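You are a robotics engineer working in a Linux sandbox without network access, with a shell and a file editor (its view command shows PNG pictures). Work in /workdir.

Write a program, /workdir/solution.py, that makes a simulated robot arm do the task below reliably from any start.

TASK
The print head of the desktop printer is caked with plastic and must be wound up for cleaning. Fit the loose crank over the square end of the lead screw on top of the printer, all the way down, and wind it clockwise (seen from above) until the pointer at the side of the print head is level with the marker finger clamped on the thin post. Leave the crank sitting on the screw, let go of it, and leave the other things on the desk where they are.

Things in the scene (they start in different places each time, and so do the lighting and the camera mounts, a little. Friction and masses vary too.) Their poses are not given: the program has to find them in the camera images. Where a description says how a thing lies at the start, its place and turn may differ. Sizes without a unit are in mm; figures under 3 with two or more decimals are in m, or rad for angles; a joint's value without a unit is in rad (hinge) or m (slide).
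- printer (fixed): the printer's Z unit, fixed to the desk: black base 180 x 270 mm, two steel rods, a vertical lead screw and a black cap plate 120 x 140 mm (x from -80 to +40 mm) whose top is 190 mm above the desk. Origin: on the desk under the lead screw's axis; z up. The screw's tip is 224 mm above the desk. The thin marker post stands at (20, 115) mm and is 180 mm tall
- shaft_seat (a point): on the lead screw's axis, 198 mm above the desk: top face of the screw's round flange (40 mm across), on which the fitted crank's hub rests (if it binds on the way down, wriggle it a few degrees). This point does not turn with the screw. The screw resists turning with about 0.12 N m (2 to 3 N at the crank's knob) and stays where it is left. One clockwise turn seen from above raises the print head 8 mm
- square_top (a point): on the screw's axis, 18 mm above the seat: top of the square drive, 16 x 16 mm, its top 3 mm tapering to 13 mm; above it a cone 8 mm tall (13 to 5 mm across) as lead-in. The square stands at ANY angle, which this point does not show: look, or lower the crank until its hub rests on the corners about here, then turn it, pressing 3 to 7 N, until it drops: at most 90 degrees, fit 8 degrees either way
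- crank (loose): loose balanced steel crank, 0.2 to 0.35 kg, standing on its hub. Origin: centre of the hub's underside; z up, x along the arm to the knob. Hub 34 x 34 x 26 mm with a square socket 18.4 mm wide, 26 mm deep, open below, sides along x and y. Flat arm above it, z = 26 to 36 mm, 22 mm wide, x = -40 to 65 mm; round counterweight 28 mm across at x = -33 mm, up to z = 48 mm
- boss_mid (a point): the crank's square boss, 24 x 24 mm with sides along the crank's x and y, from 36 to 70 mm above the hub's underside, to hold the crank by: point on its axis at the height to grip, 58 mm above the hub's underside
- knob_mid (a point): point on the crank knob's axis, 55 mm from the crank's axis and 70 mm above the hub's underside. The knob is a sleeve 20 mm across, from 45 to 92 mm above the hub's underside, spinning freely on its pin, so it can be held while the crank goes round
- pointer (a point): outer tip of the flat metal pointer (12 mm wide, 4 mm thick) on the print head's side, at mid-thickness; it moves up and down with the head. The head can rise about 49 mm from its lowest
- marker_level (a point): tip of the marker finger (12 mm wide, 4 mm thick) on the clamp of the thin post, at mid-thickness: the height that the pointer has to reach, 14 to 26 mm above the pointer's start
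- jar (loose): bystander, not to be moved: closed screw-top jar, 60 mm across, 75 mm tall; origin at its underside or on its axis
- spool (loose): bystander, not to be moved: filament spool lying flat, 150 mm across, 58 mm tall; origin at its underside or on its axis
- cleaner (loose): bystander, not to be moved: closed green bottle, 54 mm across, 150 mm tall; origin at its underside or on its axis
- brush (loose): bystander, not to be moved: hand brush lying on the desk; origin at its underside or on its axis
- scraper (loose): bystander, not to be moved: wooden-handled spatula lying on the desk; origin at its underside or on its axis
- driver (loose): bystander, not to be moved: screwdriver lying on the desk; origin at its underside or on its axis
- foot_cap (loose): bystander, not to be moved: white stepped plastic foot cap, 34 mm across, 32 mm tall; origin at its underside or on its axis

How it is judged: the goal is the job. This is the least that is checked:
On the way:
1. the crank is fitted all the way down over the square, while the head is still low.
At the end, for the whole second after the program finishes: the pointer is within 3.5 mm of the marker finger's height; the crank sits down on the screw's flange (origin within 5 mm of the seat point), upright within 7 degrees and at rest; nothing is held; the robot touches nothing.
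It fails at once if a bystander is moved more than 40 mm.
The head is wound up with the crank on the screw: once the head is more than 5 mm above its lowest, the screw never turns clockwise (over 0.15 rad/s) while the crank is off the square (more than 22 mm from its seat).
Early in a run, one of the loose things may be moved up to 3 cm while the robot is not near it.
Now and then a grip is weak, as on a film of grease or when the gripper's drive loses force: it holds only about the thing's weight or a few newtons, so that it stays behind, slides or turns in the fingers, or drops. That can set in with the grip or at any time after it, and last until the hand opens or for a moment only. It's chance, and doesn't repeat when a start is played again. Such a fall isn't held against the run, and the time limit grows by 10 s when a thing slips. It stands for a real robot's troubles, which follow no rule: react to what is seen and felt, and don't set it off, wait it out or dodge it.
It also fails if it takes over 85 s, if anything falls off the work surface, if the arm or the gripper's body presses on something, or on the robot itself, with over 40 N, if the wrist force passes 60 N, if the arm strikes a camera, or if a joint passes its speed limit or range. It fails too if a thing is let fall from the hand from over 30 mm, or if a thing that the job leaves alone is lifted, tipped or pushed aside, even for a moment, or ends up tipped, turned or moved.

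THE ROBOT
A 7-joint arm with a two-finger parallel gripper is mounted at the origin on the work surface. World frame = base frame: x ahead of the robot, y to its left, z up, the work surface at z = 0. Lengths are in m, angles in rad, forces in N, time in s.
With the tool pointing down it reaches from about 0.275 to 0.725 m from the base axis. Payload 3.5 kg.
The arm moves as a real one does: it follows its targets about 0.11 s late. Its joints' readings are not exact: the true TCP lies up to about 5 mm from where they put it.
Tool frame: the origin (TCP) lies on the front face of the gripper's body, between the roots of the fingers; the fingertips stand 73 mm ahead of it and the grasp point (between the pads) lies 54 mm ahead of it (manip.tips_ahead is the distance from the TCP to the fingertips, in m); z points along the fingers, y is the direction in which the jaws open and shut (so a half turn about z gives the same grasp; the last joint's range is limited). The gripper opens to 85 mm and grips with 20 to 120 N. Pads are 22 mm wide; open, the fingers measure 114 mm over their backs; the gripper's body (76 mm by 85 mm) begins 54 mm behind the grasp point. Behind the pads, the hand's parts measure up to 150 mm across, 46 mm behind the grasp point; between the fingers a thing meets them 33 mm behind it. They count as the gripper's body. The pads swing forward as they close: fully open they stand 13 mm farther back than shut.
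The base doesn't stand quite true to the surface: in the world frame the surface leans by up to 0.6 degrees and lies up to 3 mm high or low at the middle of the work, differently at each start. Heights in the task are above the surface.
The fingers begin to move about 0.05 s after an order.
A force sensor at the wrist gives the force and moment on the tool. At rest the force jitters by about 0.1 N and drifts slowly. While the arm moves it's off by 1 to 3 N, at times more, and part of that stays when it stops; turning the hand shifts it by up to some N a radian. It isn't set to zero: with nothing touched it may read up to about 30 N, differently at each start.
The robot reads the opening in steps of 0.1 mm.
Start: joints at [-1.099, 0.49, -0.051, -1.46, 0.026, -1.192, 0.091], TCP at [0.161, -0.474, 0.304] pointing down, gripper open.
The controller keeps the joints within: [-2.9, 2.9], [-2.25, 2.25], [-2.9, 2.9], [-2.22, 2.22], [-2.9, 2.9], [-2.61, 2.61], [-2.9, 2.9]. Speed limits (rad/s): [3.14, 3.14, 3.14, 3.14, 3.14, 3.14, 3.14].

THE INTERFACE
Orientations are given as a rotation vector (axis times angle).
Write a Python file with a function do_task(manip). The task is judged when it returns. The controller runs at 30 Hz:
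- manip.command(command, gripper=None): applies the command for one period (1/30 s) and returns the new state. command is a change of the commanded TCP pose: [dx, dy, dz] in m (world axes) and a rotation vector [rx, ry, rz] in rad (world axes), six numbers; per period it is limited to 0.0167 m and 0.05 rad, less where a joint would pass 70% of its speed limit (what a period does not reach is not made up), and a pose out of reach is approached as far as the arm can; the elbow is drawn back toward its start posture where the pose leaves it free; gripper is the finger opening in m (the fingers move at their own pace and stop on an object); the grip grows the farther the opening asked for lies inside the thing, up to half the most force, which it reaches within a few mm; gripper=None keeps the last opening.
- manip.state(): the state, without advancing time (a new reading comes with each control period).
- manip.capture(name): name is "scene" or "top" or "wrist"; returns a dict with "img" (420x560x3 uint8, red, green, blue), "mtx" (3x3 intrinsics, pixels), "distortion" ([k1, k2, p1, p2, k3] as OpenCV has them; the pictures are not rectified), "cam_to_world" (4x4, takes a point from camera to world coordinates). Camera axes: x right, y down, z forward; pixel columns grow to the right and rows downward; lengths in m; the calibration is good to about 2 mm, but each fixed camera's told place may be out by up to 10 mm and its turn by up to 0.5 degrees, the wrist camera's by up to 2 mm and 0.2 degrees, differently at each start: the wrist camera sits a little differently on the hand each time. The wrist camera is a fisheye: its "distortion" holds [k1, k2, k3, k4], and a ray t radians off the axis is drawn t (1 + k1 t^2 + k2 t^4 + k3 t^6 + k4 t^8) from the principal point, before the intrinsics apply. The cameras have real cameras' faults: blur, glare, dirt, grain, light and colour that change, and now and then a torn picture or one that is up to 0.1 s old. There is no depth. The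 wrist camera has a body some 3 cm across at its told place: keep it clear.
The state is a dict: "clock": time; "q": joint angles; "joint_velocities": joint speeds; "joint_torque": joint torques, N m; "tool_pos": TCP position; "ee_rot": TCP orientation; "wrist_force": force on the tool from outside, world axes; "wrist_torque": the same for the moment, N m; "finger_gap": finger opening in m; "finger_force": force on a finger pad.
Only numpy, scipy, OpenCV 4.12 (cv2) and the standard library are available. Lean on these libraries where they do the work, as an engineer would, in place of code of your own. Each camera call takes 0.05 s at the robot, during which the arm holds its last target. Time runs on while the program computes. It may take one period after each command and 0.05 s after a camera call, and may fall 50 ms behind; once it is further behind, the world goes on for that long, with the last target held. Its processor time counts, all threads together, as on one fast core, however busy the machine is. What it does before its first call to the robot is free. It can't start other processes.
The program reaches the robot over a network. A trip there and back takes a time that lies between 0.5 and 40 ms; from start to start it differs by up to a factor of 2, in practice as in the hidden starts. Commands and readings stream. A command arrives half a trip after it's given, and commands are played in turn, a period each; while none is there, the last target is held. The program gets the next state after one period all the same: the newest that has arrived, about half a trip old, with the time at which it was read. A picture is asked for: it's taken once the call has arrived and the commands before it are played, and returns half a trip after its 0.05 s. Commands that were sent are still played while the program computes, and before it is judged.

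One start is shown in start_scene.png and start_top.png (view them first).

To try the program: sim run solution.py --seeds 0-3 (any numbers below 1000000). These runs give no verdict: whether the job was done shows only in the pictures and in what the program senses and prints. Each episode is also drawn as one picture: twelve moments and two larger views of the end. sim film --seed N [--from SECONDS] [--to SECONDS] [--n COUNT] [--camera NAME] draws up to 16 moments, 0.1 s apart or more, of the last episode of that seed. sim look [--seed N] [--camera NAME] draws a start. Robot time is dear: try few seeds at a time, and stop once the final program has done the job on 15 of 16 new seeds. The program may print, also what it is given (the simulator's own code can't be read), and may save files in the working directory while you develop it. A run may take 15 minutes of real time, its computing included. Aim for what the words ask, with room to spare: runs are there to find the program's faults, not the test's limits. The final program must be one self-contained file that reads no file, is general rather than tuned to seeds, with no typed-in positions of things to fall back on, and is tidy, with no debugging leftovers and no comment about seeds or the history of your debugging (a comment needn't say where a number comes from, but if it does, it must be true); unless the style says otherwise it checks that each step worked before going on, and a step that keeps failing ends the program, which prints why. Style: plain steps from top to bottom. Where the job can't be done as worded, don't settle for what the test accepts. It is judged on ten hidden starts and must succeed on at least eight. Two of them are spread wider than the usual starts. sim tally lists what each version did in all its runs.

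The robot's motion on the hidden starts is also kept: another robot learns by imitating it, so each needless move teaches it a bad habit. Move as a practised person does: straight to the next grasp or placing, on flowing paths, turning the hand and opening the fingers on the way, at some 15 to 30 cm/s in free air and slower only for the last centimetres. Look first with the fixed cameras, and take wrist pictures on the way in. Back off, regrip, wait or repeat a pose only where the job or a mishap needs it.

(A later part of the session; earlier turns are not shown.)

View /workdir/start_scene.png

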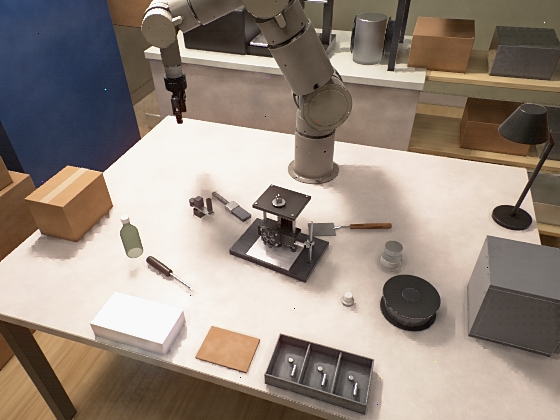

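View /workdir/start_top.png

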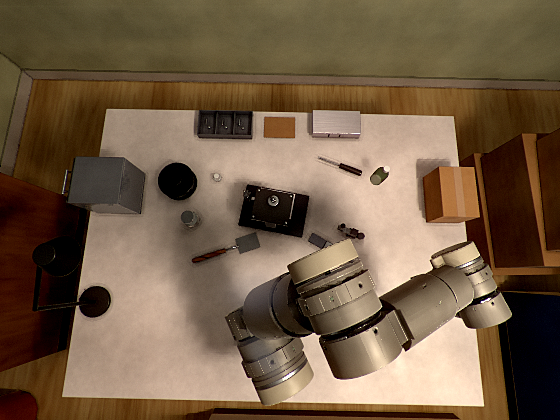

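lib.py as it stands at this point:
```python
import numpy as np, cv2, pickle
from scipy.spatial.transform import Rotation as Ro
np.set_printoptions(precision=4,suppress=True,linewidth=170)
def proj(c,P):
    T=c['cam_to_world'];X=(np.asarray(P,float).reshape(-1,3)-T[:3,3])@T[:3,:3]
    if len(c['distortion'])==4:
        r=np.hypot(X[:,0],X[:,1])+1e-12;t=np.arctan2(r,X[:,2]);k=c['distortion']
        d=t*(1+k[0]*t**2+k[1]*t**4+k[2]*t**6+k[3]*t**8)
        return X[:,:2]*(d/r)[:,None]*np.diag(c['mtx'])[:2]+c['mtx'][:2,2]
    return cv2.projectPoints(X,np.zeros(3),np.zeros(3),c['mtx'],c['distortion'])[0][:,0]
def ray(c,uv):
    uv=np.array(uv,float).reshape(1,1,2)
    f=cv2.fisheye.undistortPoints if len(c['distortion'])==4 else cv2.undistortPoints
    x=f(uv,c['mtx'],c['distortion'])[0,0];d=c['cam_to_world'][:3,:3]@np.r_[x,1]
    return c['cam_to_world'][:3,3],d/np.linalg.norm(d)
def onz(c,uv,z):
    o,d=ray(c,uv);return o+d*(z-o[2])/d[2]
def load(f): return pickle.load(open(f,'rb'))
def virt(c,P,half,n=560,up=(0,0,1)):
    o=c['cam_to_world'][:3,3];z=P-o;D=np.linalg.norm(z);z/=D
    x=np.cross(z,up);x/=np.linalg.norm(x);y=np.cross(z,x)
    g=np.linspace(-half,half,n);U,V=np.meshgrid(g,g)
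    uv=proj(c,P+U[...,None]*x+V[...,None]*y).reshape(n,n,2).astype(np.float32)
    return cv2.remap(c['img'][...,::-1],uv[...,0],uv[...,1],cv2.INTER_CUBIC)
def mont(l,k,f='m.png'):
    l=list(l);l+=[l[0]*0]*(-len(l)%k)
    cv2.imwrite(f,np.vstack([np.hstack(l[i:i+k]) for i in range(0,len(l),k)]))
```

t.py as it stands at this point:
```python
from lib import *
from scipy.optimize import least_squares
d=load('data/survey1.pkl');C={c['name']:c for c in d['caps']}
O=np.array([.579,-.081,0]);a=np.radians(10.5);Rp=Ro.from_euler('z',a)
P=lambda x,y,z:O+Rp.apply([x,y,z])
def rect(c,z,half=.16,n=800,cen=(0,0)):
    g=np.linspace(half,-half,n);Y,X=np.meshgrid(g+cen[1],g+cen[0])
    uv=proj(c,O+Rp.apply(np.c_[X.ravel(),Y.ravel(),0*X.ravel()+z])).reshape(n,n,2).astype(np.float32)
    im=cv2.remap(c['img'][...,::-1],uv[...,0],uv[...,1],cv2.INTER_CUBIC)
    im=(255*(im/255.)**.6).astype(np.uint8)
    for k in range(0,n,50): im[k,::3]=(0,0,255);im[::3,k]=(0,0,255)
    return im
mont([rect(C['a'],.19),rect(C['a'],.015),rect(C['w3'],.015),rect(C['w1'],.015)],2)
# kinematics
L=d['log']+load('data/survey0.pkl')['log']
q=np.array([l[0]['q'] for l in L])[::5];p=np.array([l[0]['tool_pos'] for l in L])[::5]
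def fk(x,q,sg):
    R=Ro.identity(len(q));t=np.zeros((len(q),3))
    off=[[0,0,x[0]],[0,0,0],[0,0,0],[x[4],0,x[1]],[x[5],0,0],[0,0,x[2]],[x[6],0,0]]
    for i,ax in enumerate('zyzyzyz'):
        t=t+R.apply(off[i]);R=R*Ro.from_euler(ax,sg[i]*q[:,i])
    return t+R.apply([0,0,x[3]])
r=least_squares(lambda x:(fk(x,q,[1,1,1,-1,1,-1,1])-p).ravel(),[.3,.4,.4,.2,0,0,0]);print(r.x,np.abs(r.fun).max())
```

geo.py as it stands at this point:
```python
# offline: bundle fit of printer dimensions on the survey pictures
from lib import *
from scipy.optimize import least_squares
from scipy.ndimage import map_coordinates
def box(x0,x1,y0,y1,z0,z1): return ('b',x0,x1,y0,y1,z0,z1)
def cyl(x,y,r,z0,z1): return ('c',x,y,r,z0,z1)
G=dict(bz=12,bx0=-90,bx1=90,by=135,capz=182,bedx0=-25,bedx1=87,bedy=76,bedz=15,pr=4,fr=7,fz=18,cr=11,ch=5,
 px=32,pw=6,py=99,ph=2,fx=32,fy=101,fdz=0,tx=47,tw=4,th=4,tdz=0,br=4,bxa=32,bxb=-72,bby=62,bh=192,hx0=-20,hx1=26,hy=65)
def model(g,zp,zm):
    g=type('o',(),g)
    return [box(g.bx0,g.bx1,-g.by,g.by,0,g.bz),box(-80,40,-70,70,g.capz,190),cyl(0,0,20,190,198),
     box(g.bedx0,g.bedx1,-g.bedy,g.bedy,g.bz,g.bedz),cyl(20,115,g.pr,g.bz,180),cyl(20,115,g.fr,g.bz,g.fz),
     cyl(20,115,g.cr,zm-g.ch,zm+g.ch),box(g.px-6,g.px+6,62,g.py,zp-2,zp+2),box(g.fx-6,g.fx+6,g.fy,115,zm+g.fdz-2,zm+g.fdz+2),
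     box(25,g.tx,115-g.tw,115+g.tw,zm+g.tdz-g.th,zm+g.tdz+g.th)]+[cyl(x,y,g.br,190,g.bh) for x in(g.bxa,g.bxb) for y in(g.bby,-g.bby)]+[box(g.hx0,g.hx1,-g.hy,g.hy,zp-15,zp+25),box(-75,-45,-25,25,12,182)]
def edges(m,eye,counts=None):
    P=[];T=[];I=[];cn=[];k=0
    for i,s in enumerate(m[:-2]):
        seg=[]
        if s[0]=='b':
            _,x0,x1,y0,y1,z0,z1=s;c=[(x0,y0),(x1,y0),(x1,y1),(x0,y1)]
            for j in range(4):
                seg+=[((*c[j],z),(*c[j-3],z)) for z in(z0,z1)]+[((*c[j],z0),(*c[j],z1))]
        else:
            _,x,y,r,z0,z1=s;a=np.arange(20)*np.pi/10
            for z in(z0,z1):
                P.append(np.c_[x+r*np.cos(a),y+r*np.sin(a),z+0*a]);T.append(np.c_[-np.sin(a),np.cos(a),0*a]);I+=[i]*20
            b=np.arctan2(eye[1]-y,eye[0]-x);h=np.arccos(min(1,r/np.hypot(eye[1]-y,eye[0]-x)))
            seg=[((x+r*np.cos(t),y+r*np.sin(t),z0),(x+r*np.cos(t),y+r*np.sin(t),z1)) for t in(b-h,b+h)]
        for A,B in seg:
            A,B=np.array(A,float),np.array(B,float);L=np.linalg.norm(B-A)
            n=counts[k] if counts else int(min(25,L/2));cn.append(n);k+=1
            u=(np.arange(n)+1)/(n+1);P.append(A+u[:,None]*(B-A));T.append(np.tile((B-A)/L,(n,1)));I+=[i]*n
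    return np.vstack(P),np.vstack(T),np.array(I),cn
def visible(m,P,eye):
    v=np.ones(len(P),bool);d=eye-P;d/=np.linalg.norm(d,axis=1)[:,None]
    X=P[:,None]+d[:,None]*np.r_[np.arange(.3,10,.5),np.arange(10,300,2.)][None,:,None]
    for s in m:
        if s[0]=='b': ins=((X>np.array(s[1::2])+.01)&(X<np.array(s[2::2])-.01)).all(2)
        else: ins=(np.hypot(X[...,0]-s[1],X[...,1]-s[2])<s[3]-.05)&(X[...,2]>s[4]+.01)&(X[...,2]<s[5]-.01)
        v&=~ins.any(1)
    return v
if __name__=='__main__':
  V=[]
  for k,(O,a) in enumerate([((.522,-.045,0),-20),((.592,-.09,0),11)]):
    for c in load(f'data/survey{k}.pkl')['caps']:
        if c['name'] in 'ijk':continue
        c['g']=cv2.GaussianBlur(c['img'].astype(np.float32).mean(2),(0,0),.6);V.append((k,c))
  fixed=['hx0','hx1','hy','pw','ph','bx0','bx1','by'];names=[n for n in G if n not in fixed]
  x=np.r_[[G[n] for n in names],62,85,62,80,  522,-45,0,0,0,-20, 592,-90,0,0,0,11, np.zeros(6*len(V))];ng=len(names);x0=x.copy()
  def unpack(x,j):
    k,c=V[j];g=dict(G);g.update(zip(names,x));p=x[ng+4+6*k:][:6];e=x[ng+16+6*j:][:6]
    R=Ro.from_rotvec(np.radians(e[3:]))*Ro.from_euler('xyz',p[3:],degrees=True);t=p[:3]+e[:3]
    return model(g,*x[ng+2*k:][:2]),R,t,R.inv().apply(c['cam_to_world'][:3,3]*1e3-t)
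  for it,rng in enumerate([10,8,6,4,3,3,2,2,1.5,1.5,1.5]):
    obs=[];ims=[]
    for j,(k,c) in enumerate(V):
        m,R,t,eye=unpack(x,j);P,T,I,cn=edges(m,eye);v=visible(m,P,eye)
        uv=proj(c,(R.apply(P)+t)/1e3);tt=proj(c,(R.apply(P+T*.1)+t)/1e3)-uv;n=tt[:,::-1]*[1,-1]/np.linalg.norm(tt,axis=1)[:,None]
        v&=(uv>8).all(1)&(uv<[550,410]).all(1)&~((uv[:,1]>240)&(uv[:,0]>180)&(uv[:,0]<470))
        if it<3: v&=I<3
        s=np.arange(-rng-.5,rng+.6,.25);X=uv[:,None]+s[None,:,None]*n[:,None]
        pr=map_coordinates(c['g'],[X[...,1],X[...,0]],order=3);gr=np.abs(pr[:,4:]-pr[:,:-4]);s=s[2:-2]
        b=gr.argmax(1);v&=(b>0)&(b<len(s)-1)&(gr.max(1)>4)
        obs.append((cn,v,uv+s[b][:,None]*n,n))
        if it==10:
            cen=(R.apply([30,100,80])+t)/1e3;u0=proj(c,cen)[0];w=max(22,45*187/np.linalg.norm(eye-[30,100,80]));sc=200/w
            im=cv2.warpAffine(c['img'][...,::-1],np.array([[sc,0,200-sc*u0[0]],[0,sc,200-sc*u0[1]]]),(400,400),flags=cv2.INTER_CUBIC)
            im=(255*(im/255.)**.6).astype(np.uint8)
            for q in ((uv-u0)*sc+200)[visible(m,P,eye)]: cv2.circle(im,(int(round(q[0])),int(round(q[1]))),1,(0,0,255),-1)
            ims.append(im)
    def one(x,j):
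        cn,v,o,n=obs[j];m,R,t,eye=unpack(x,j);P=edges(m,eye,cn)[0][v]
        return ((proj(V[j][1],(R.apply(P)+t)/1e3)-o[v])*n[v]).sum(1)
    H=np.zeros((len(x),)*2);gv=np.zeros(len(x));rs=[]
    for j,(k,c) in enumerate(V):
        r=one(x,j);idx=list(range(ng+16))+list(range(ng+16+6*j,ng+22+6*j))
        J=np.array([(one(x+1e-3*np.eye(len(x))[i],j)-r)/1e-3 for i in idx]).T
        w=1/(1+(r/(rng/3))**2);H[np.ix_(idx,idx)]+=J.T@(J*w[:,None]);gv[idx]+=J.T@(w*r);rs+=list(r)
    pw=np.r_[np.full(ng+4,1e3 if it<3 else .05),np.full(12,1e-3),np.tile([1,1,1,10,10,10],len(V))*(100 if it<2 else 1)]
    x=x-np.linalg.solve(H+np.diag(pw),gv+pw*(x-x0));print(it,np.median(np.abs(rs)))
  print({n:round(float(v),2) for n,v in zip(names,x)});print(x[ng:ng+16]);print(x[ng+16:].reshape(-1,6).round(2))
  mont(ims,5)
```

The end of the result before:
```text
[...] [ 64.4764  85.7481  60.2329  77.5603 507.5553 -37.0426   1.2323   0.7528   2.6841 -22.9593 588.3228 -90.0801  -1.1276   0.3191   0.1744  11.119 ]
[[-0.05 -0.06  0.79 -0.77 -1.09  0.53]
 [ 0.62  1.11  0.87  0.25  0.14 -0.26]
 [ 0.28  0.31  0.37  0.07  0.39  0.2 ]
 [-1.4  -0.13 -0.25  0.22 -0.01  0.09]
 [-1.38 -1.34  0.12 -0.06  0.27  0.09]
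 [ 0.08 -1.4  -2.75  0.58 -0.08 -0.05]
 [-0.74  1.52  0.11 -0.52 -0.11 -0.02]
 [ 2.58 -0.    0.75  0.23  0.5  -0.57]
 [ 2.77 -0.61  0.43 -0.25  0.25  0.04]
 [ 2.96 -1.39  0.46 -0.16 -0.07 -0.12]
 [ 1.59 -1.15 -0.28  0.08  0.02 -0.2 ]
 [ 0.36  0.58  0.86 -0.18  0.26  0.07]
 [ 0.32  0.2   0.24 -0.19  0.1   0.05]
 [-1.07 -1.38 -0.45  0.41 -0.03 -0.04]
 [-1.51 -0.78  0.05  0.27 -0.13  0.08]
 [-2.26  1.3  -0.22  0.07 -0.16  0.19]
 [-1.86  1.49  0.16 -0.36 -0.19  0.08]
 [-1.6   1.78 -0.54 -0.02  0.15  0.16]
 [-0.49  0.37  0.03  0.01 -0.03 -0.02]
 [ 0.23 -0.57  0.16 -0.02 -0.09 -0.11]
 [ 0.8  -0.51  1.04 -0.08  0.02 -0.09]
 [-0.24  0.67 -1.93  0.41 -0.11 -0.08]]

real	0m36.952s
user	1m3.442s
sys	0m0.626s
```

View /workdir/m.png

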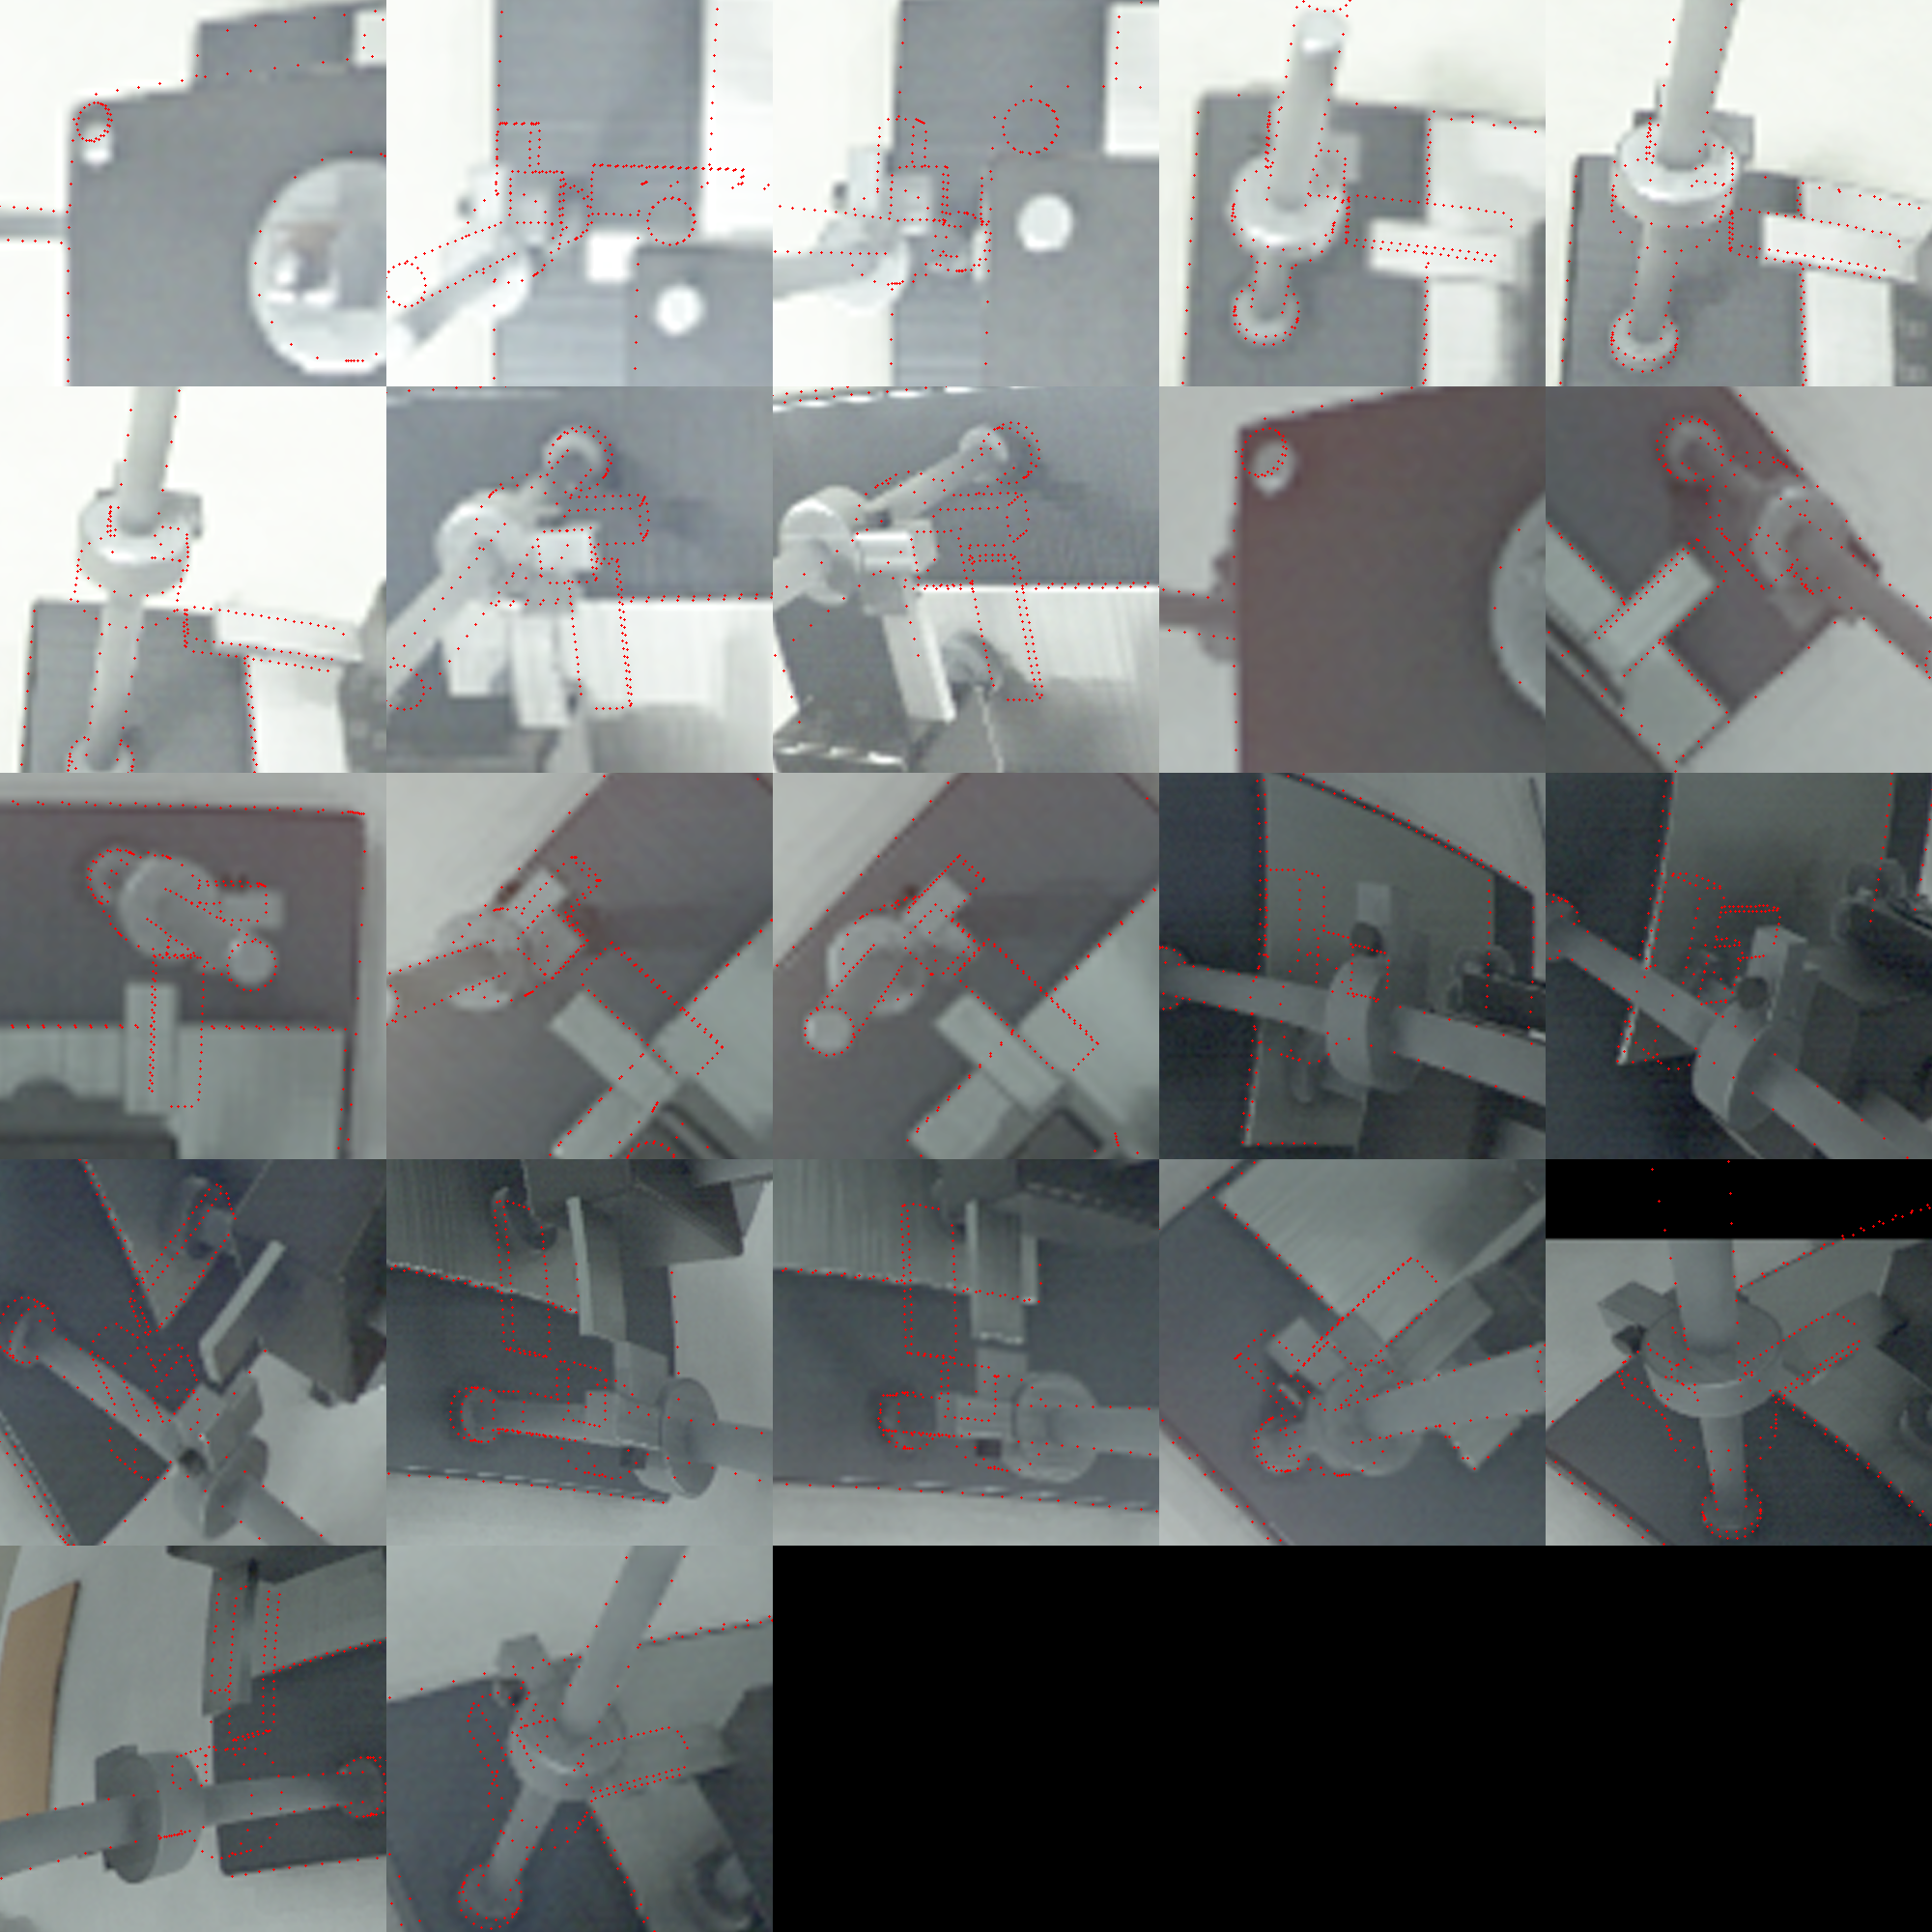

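```bash
cd /workdir; cat > t.py <<'E'
from lib import *
d=load('data/survey1.pkl');C={c['name']:c for c in d['caps']}
O=np.array([588.3,-90.1,-1.1]);Rp=Ro.from_euler('xyz',[.32,.17,11.12],degrees=True)
off=dict(s4=[-1.5,-.8,0],s5=[-2.3,1.3,0],s8=[-.2,.7,0],s1=[.3,.2,.2],s2=[.3,.2,.2],w2=[3,-1.4,.5],w1=[2.8,-.6,.4],s3=[-1,-1.4,-.4])
def rect(k,o,u,v):
    c=C[k];g=np.arange(600)/7.5;U,V=np.meshgrid(g,g)
    X=np.array(o)+U.reshape(-1,1)*u+V.reshape(-1,1)*v
    uv=proj(c,(O+off[k]+Rp.apply(X))/1e3).reshape(600,600,2).astype(np.float32)
    im=cv2.remap(c['img'][...,::-1],uv[...,0],uv[...,1],cv2.INTER_CUBIC)
    im=(255*np.clip(im/160.,0,1)**.7).astype(np.uint8)
    for j in range(0,600,75): im[j,::3]=(0,0,255);im[::3,j]=(0,0,255)
    return im
x,y,z=np.eye(3)
mont([rect(k,(20,55,130),y,-z) for k in('s4','s5','s8')]+[rect(k,(60,115,130),-x,-z) for k in('s1','s2')]+[rect('w2',(60,135,80),-y,-x)],3)
E
python3 t.py
```

View /workdir/m.png

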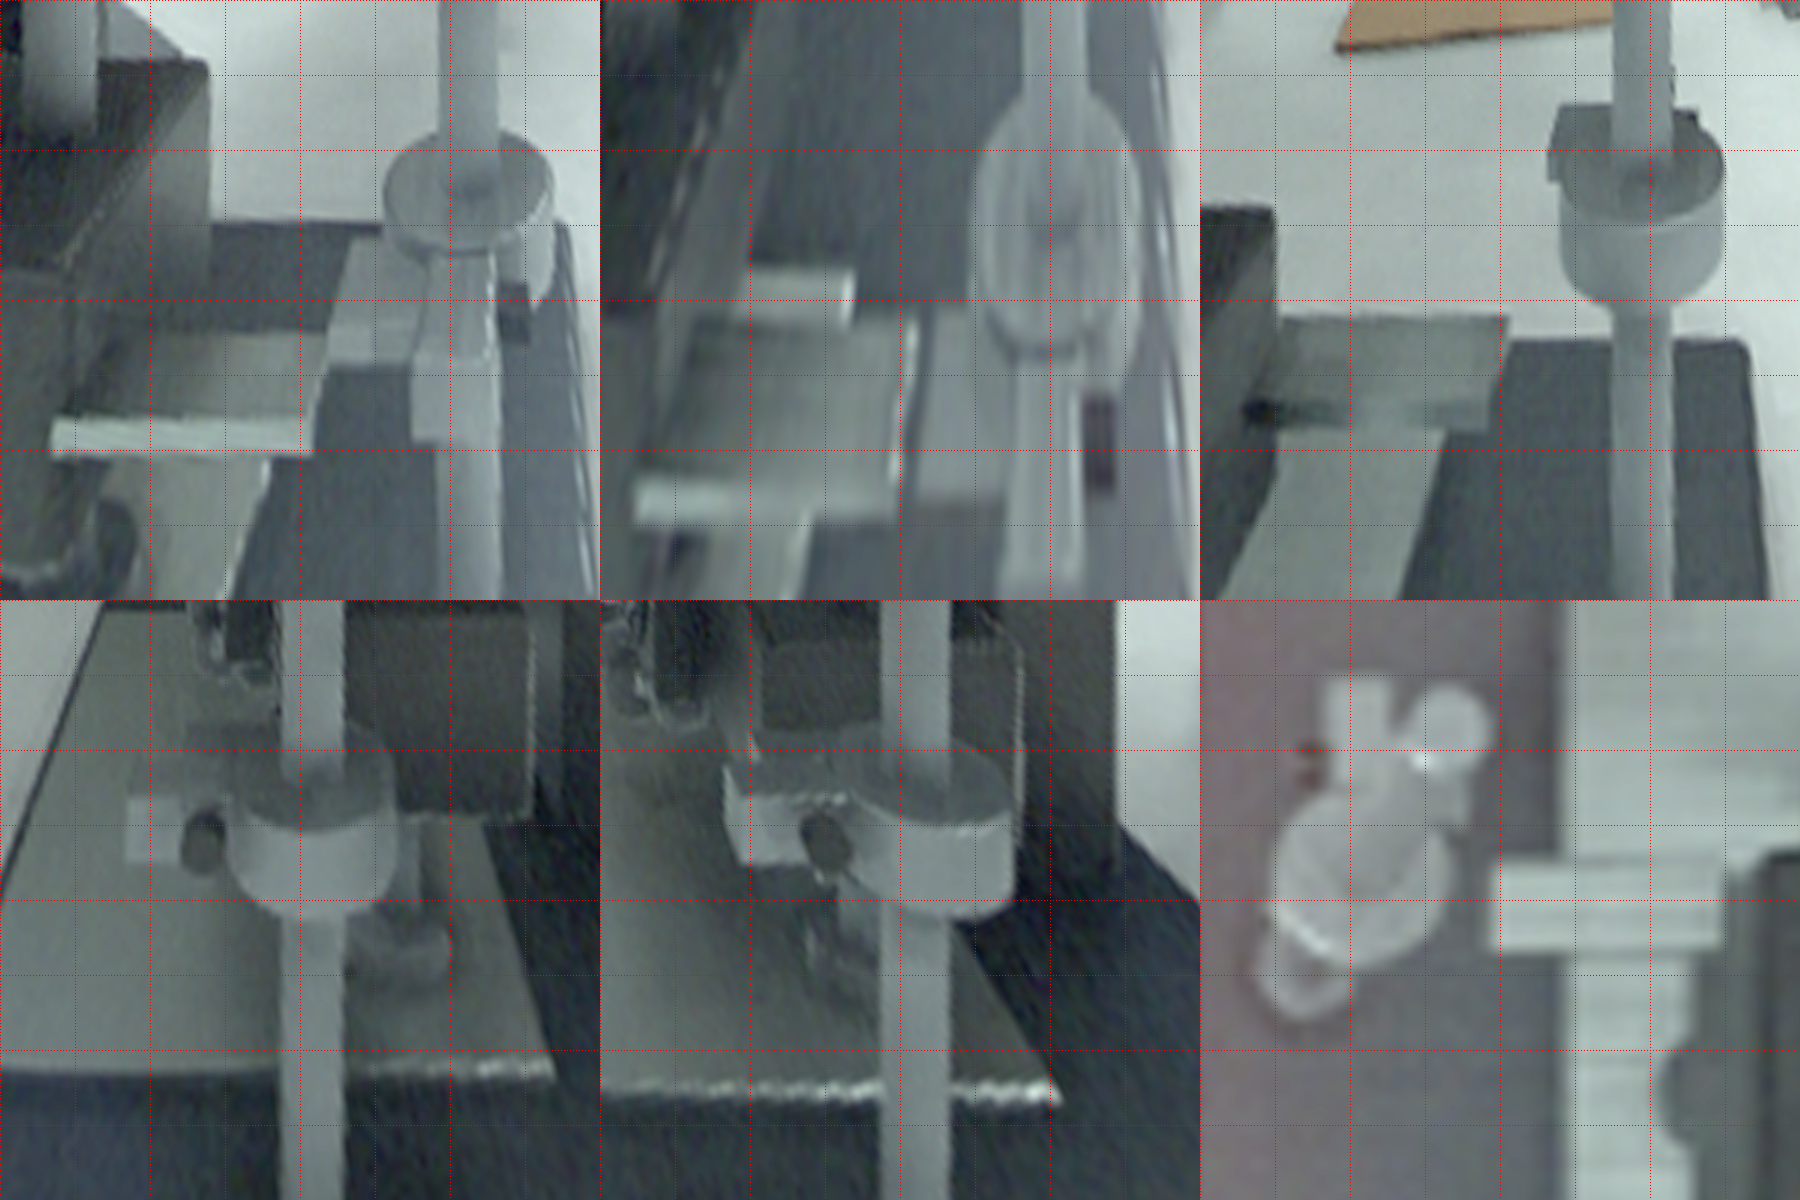

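```bash
cd /workdir; python3 - <<'E'
from lib import *
C={c['name']:c for c in load('data/survey0.pkl')['caps']}
c=C['c'];B=[onz(c,p,.191) for p in[(254,156),(362,156),(255,243),(354,245)]];print(B,np.degrees(np.arctan2(*(B[0]+B[1]-B[2]-B[3])[1::-1])),onz(c,(311,186),.198))
s=open('geo.py').read()
s=s.replace("bz=12","bz=19").replace("capz=182","capz=180").replace("bedz=15","bedz=22").replace("fr=7,fz=18","fr=8,fz=25").replace("ch=5","ch=6").replace("px=32","px=20").replace("py=99","py=94").replace("fx=32,fy=101","fx=30,fy=103").replace("tx=47","tx=42").replace("62,g.py","60,g.py").replace("hy=65","hy=60").replace("bxa=32,bxb=-72,bby=62,bh=192","bxa=32,bxb=-72,bby=62,bh=191").replace("62,85,62,80,  522,-45,0,0,0,-20, 592,-90,0,0,0,11","79,104,79,99, X0,Y0,0,0,0,-21.5, 588.3,-90,-1,0.3,0.2,11.1").replace("[10,8,6,4,3,3,2,2,1.5,1.5,1.5]","[5,4,3,2.5,2,2,2,1.5,1.5,1.25,1.25]")
p=onz(c,(311,186),.198)*1e3
s=s.replace("X0,Y0",f"{p[0]:.1f},{p[1]:.1f}")
open('geo.py','w').write(s)
E
python3 geo.py
```

View /workdir/m.png

```text
[array([0.5585, 0.0067, 0.191 ]), array([ 0.5195, -0.1069,  0.191 ]), array([0.4625, 0.0462, 0.191 ]), array([ 0.4155, -0.0697,  0.191 ])] -21.012070738859716 [ 0.5071 -0.0398  0.198 ]
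0 1.249999999999994
1 0.9999999999999782
2 0.750000000000003
3 0.5000000000000129
4 0.49999999999998856
5 0.2500000000000277
6 0.25000000000001976
7 0.25000000000000966
8 0.2500000000000073
9 0.25000000000000366
10 0.2500000000000024
{'bz': 19.0, 'capz': 179.64, 'bedx0': -25.04, 'bedx1': 85.32, 'bedy': 74.36, 'bedz': 22.0, 'pr': 4.0, 'fr': 7.93, 'fz': 26.19, 'cr': 11.09, 'ch': 5.28, 'px': 20.15, 'py': 95.63, 'fx': 32.01, 'fy': 101.25, 'fdz': 0.14, 'tx': 44.2, 'tw': 4.06, 'th': 3.5, 'tdz': -0.76, 'br': 3.66, 'bxa': 30.04, 'bxb': -70.51, 'bby': 60.19, 'bh': 192.96}
[ 79.2015 100.933   78.8478 101.1056 507.8781 -36.7095   2.4161   0.8009  -0.0649 -22.6168 588.6547 -89.8429  -0.838    0.3725   0.1077  11.0929]
[[ 2.38 -1.46  0.57 -0.39  0.21 -0.06]
 [ 1.03  1.29  1.18 -0.09 -0.08 -0.02]
 [ 0.84  0.5   0.9  -0.02 -0.1  -0.09]
 [-1.48 -0.42 -0.66  0.19  0.01 -0.09]
 [-1.52 -1.29  0.51  0.02 -0.18 -0.03]
 [-2.22 -0.5  -2.92  0.57  0.02  0.09]
 [ 0.33  0.91 -0.42 -0.19  0.12  0.04]
 [ 0.64  0.98  0.85 -0.1   0.    0.15]
 [ 2.66 -0.7   0.81 -0.29  0.22  0.05]
 [ 2.7  -1.52  0.83 -0.11  0.02  0.05]
 [ 1.66 -1.06  0.37 -0.02 -0.03 -0.06]
 [ 0.98  0.73  0.92 -0.1   0.04  0.03]
 [ 0.73  0.38  0.36 -0.14 -0.1   0.04]
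 [-1.67 -1.53 -0.65  0.27  0.08 -0.07]
 [-1.79 -0.81 -0.17  0.18 -0.06  0.07]
 [-2.39  1.32 -0.74  0.11 -0.27  0.13]
 [-0.74  1.67  0.53 -0.07 -0.11 -0.04]
 [-0.91  2.12 -0.56  0.    0.07  0.08]
 [-0.7   0.26 -0.26 -0.05 -0.01  0.03]
 [-0.33 -0.69  0.07 -0.01  0.   -0.19]
 [ 0.44 -0.65  0.73 -0.12  0.12 -0.1 ]
 [-0.64  0.5  -2.23  0.35  0.03 -0.04]]
```

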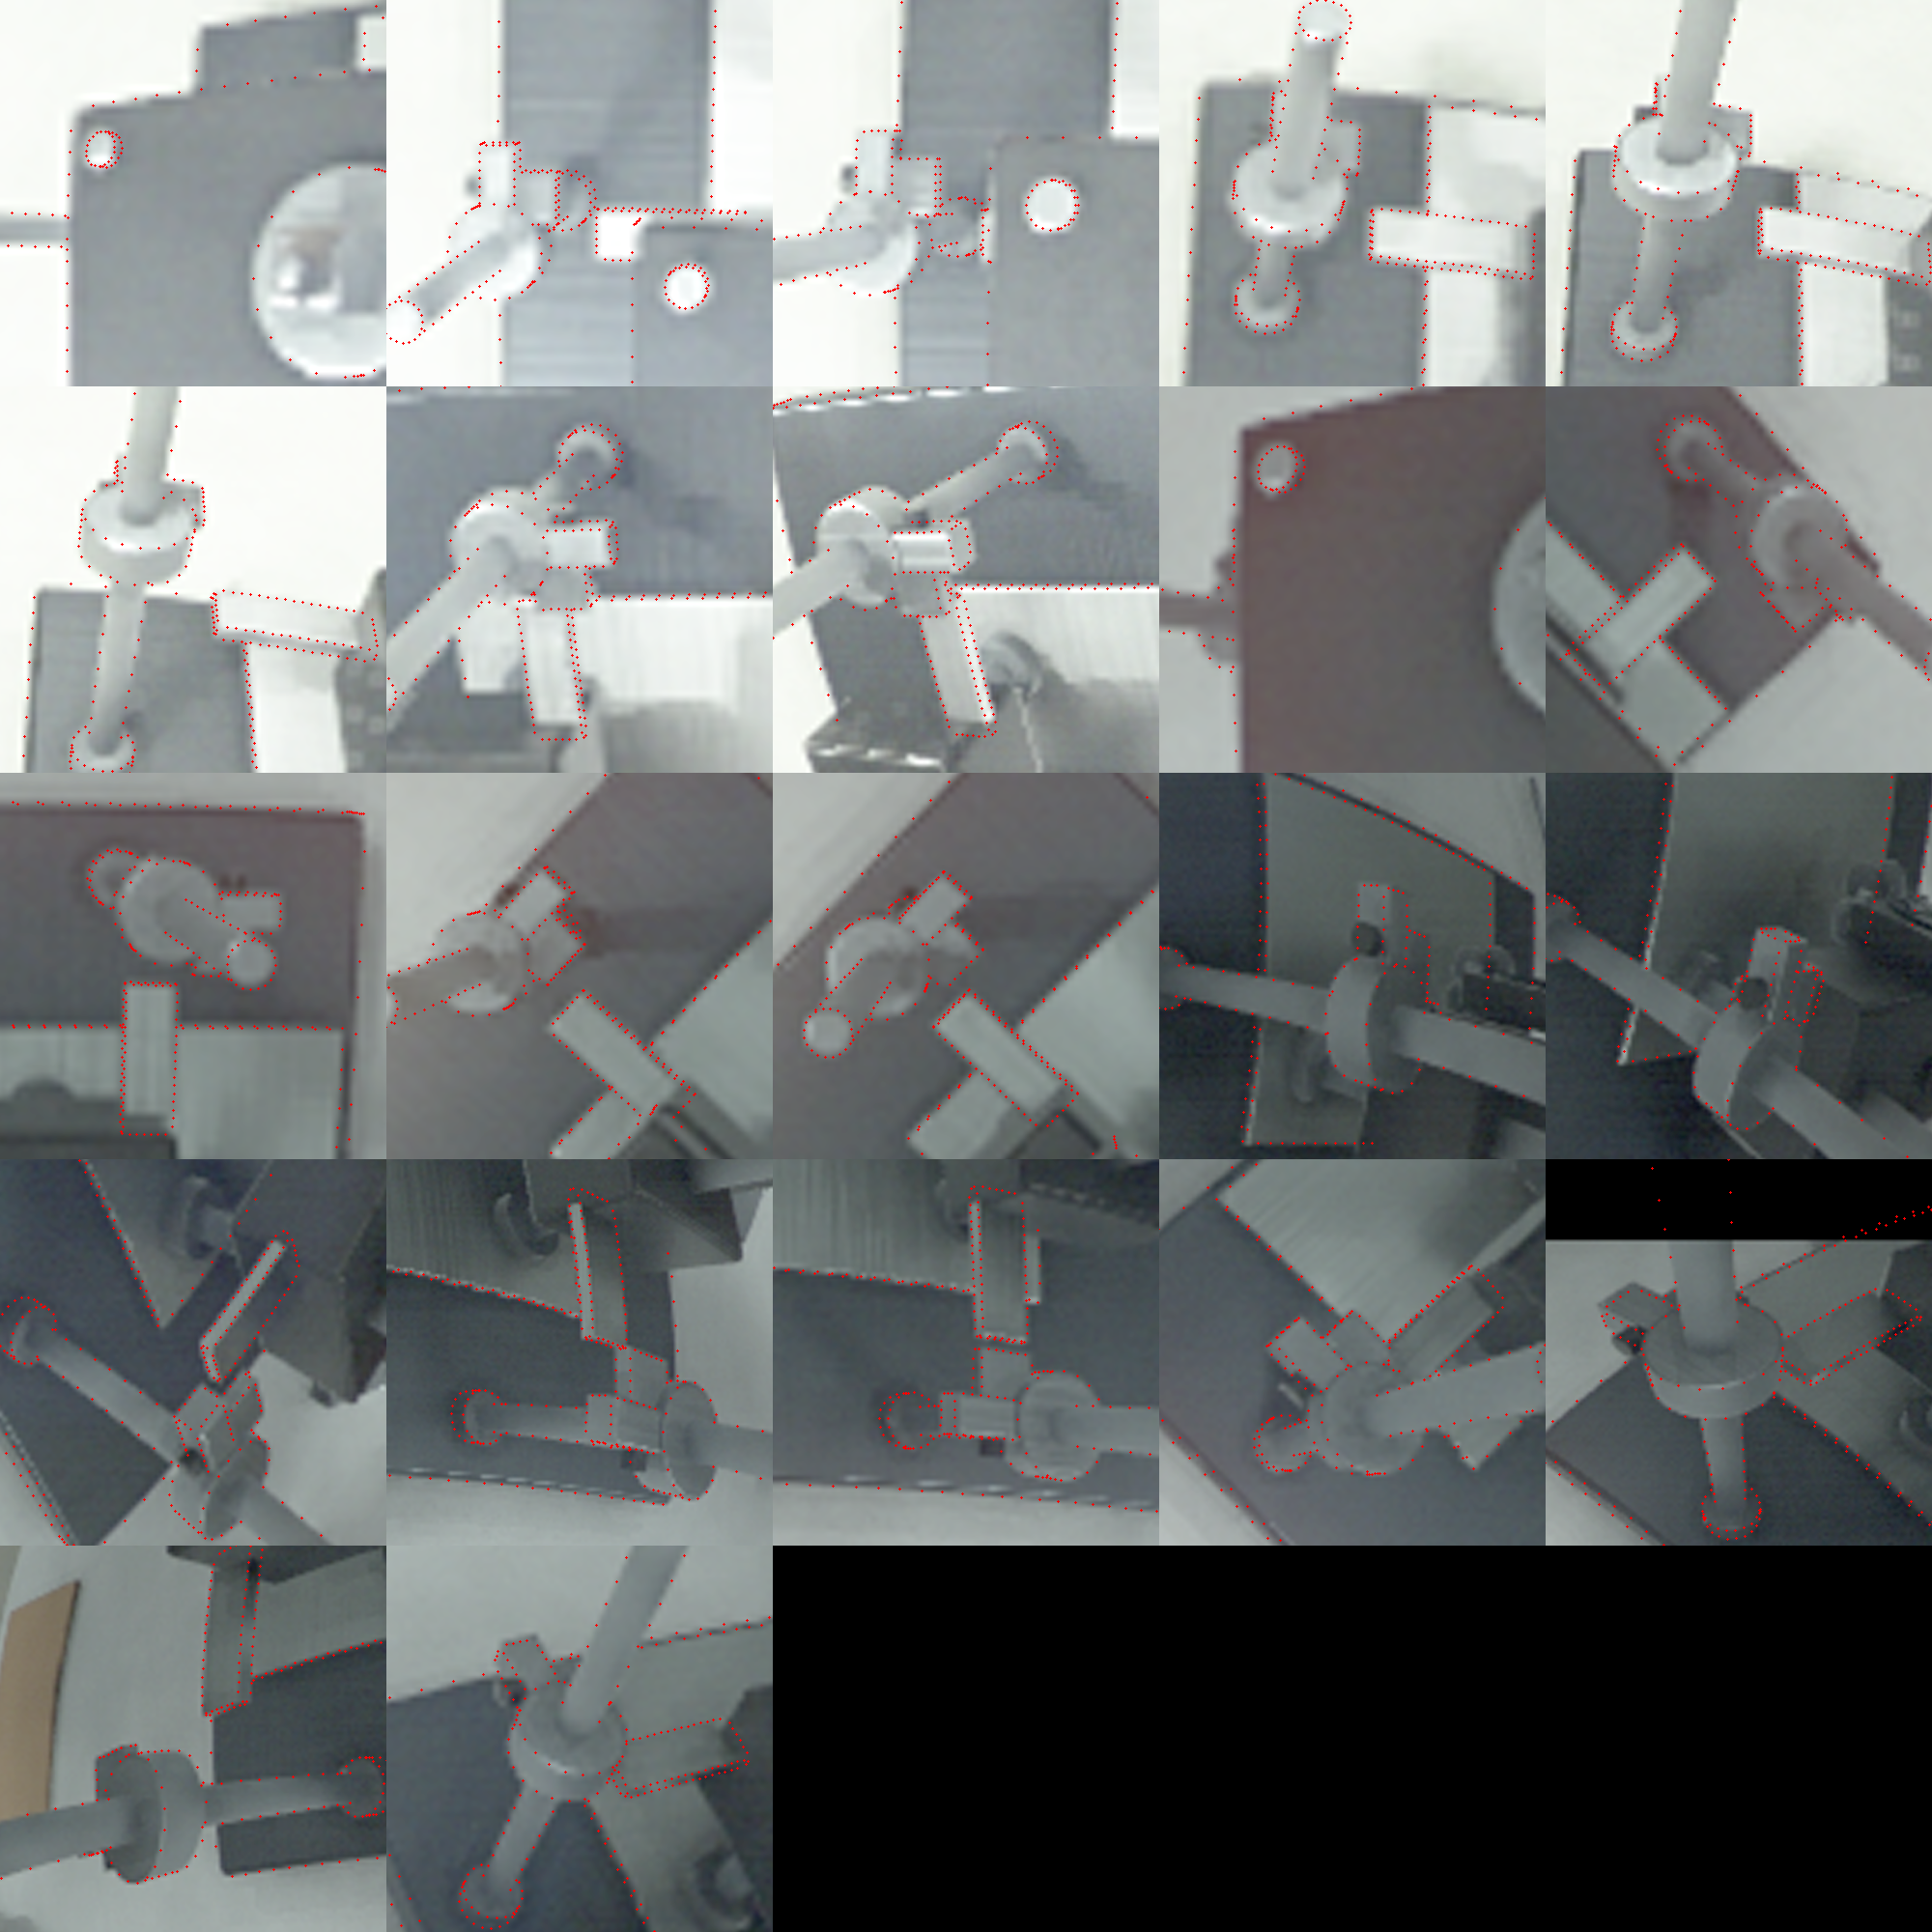

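```bash
cd /workdir; cat >> lib.py <<'E'
def plot(rows,f='m.png',W=1600,H=220):
    ims=[]
    for name,t,Y in rows:
        Y=np.array(Y,float).reshape(len(t),-1);t=np.array(t);im=np.full((H,W,3),255,np.uint8);lo,hi=np.nanmin(Y),np.nanmax(Y)+1e-9
        for s in np.arange(np.ceil(t[0]),t[-1]):
            x=int((s-t[0])/(t[-1]-t[0])*W);cv2.line(im,(x,0),(x,H),(225,)*3);cv2.putText(im,f'{s:.0f}',(x,H-4),0,.4,(0,0,0))
        if lo<0<hi: y=int(H-10+lo/(hi-lo)*(H-30));cv2.line(im,(0,y),(W,y),(200,)*3)
        for y,c in zip(Y.T,[(0,0,255),(0,160,0),(255,0,0),(0,0,0),(0,160,200),(200,0,200),(200,200,0)]):
            cv2.polylines(im,[np.c_[(t-t[0])/(t[-1]-t[0])*W,H-10-(y-lo)/(hi-lo)*(H-30)].astype(np.int32)],False,c,1,16)
        cv2.putText(im,f'{name} [{lo:.4g},{hi:.4g}]',(5,14),0,.5,(0,0,0));im[-1]=0;ims.append(im)
    cv2.imwrite(f,np.vstack(ims))
E
cat > t.py <<'E'
from lib import *
from scipy.optimize import least_squares
import itertools
L=load('data/survey1.pkl')['log']
t=np.array([l[0]['clock'] for l in L]);p=np.array([l[0]['tool_pos'] for l in L]);c=p[0]+np.cumsum([l[1][:3] for l in L],0)
for lag in (.08,.1,.12,.14,.16):
    e=p-np.array([np.interp(t-lag,t,x) for x in c.T]).T;print(lag,e.std(0))
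e=p-np.array([np.interp(t-.1,t,x) for x in c.T]).T
F=np.array([l[0]['wrist_force'] for l in L]);T=np.array([l[0]['wrist_torque'] for l in L])
plot([('p',t,p),('e',t,e*1e3),('F',t,F-F[0]),('T',t,T-T[0]),('gap',t,[l[0]['finger_gap'] for l in L])])
L+=load('data/survey0.pkl')['log']
q=np.array([l[0]['q'] for l in L])[::5];p=np.array([l[0]['tool_pos'] for l in L])[::5]
def fk(x,q,sg):
    R=Ro.identity(len(q));t=np.zeros((len(q),3))
    off=[[0,0,x[0]],[0,0,0],[0,0,0],[x[4],x[7],x[1]],[x[5],0,0],[0,x[8],x[2]],[x[6],x[9],0]]
    for i,ax in enumerate('zyzyzyz'):
        t=t+R.apply(off[i]);R=R*Ro.from_euler(ax,sg[i]*q[:,i])
    return t+R.apply([0,0,x[3]])
for a,b in itertools.product((1,-1),repeat=2):
  r=least_squares(lambda x:(fk(x,q,[1,1,a,-1,b,-1,1])-p).ravel(),[.3,.4,.4,.2,0,0,0,0,0,0]);print(r.x,np.abs(r.fun).max())
E
python3 t.py
```

View /workdir/m.png

```text
0.08 [0.0028 0.002  0.0025]
0.1 [0.0012 0.001  0.0013]
0.12 [0.001  0.001  0.0009]
0.14 [0.0025 0.002  0.0021]
0.16 [0.0042 0.0032 0.0034]
[ 0.3596  0.4192  0.3326  0.2522  0.0062  0.0565 -0.0178 -0.0396  0.2218 -0.2423] 0.04005604037183236
[ 0.1518  0.4023  0.3089  0.0468  0.0153  0.0449 -0.0414 -0.1421  1.4147 -1.3402] 0.07643778025657233
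[-0.4694  0.4443  0.2551 -0.5767 -0.0126  0.1145 -0.1026  0.1164  2.845  -3.0184] 0.1664991936976971
[-0.9372  0.5414  0.2162 -0.8555 -0.0431  0.0363 -0.0832 -0.2816  1.3121 -1.0432] 0.20640655326147986
```

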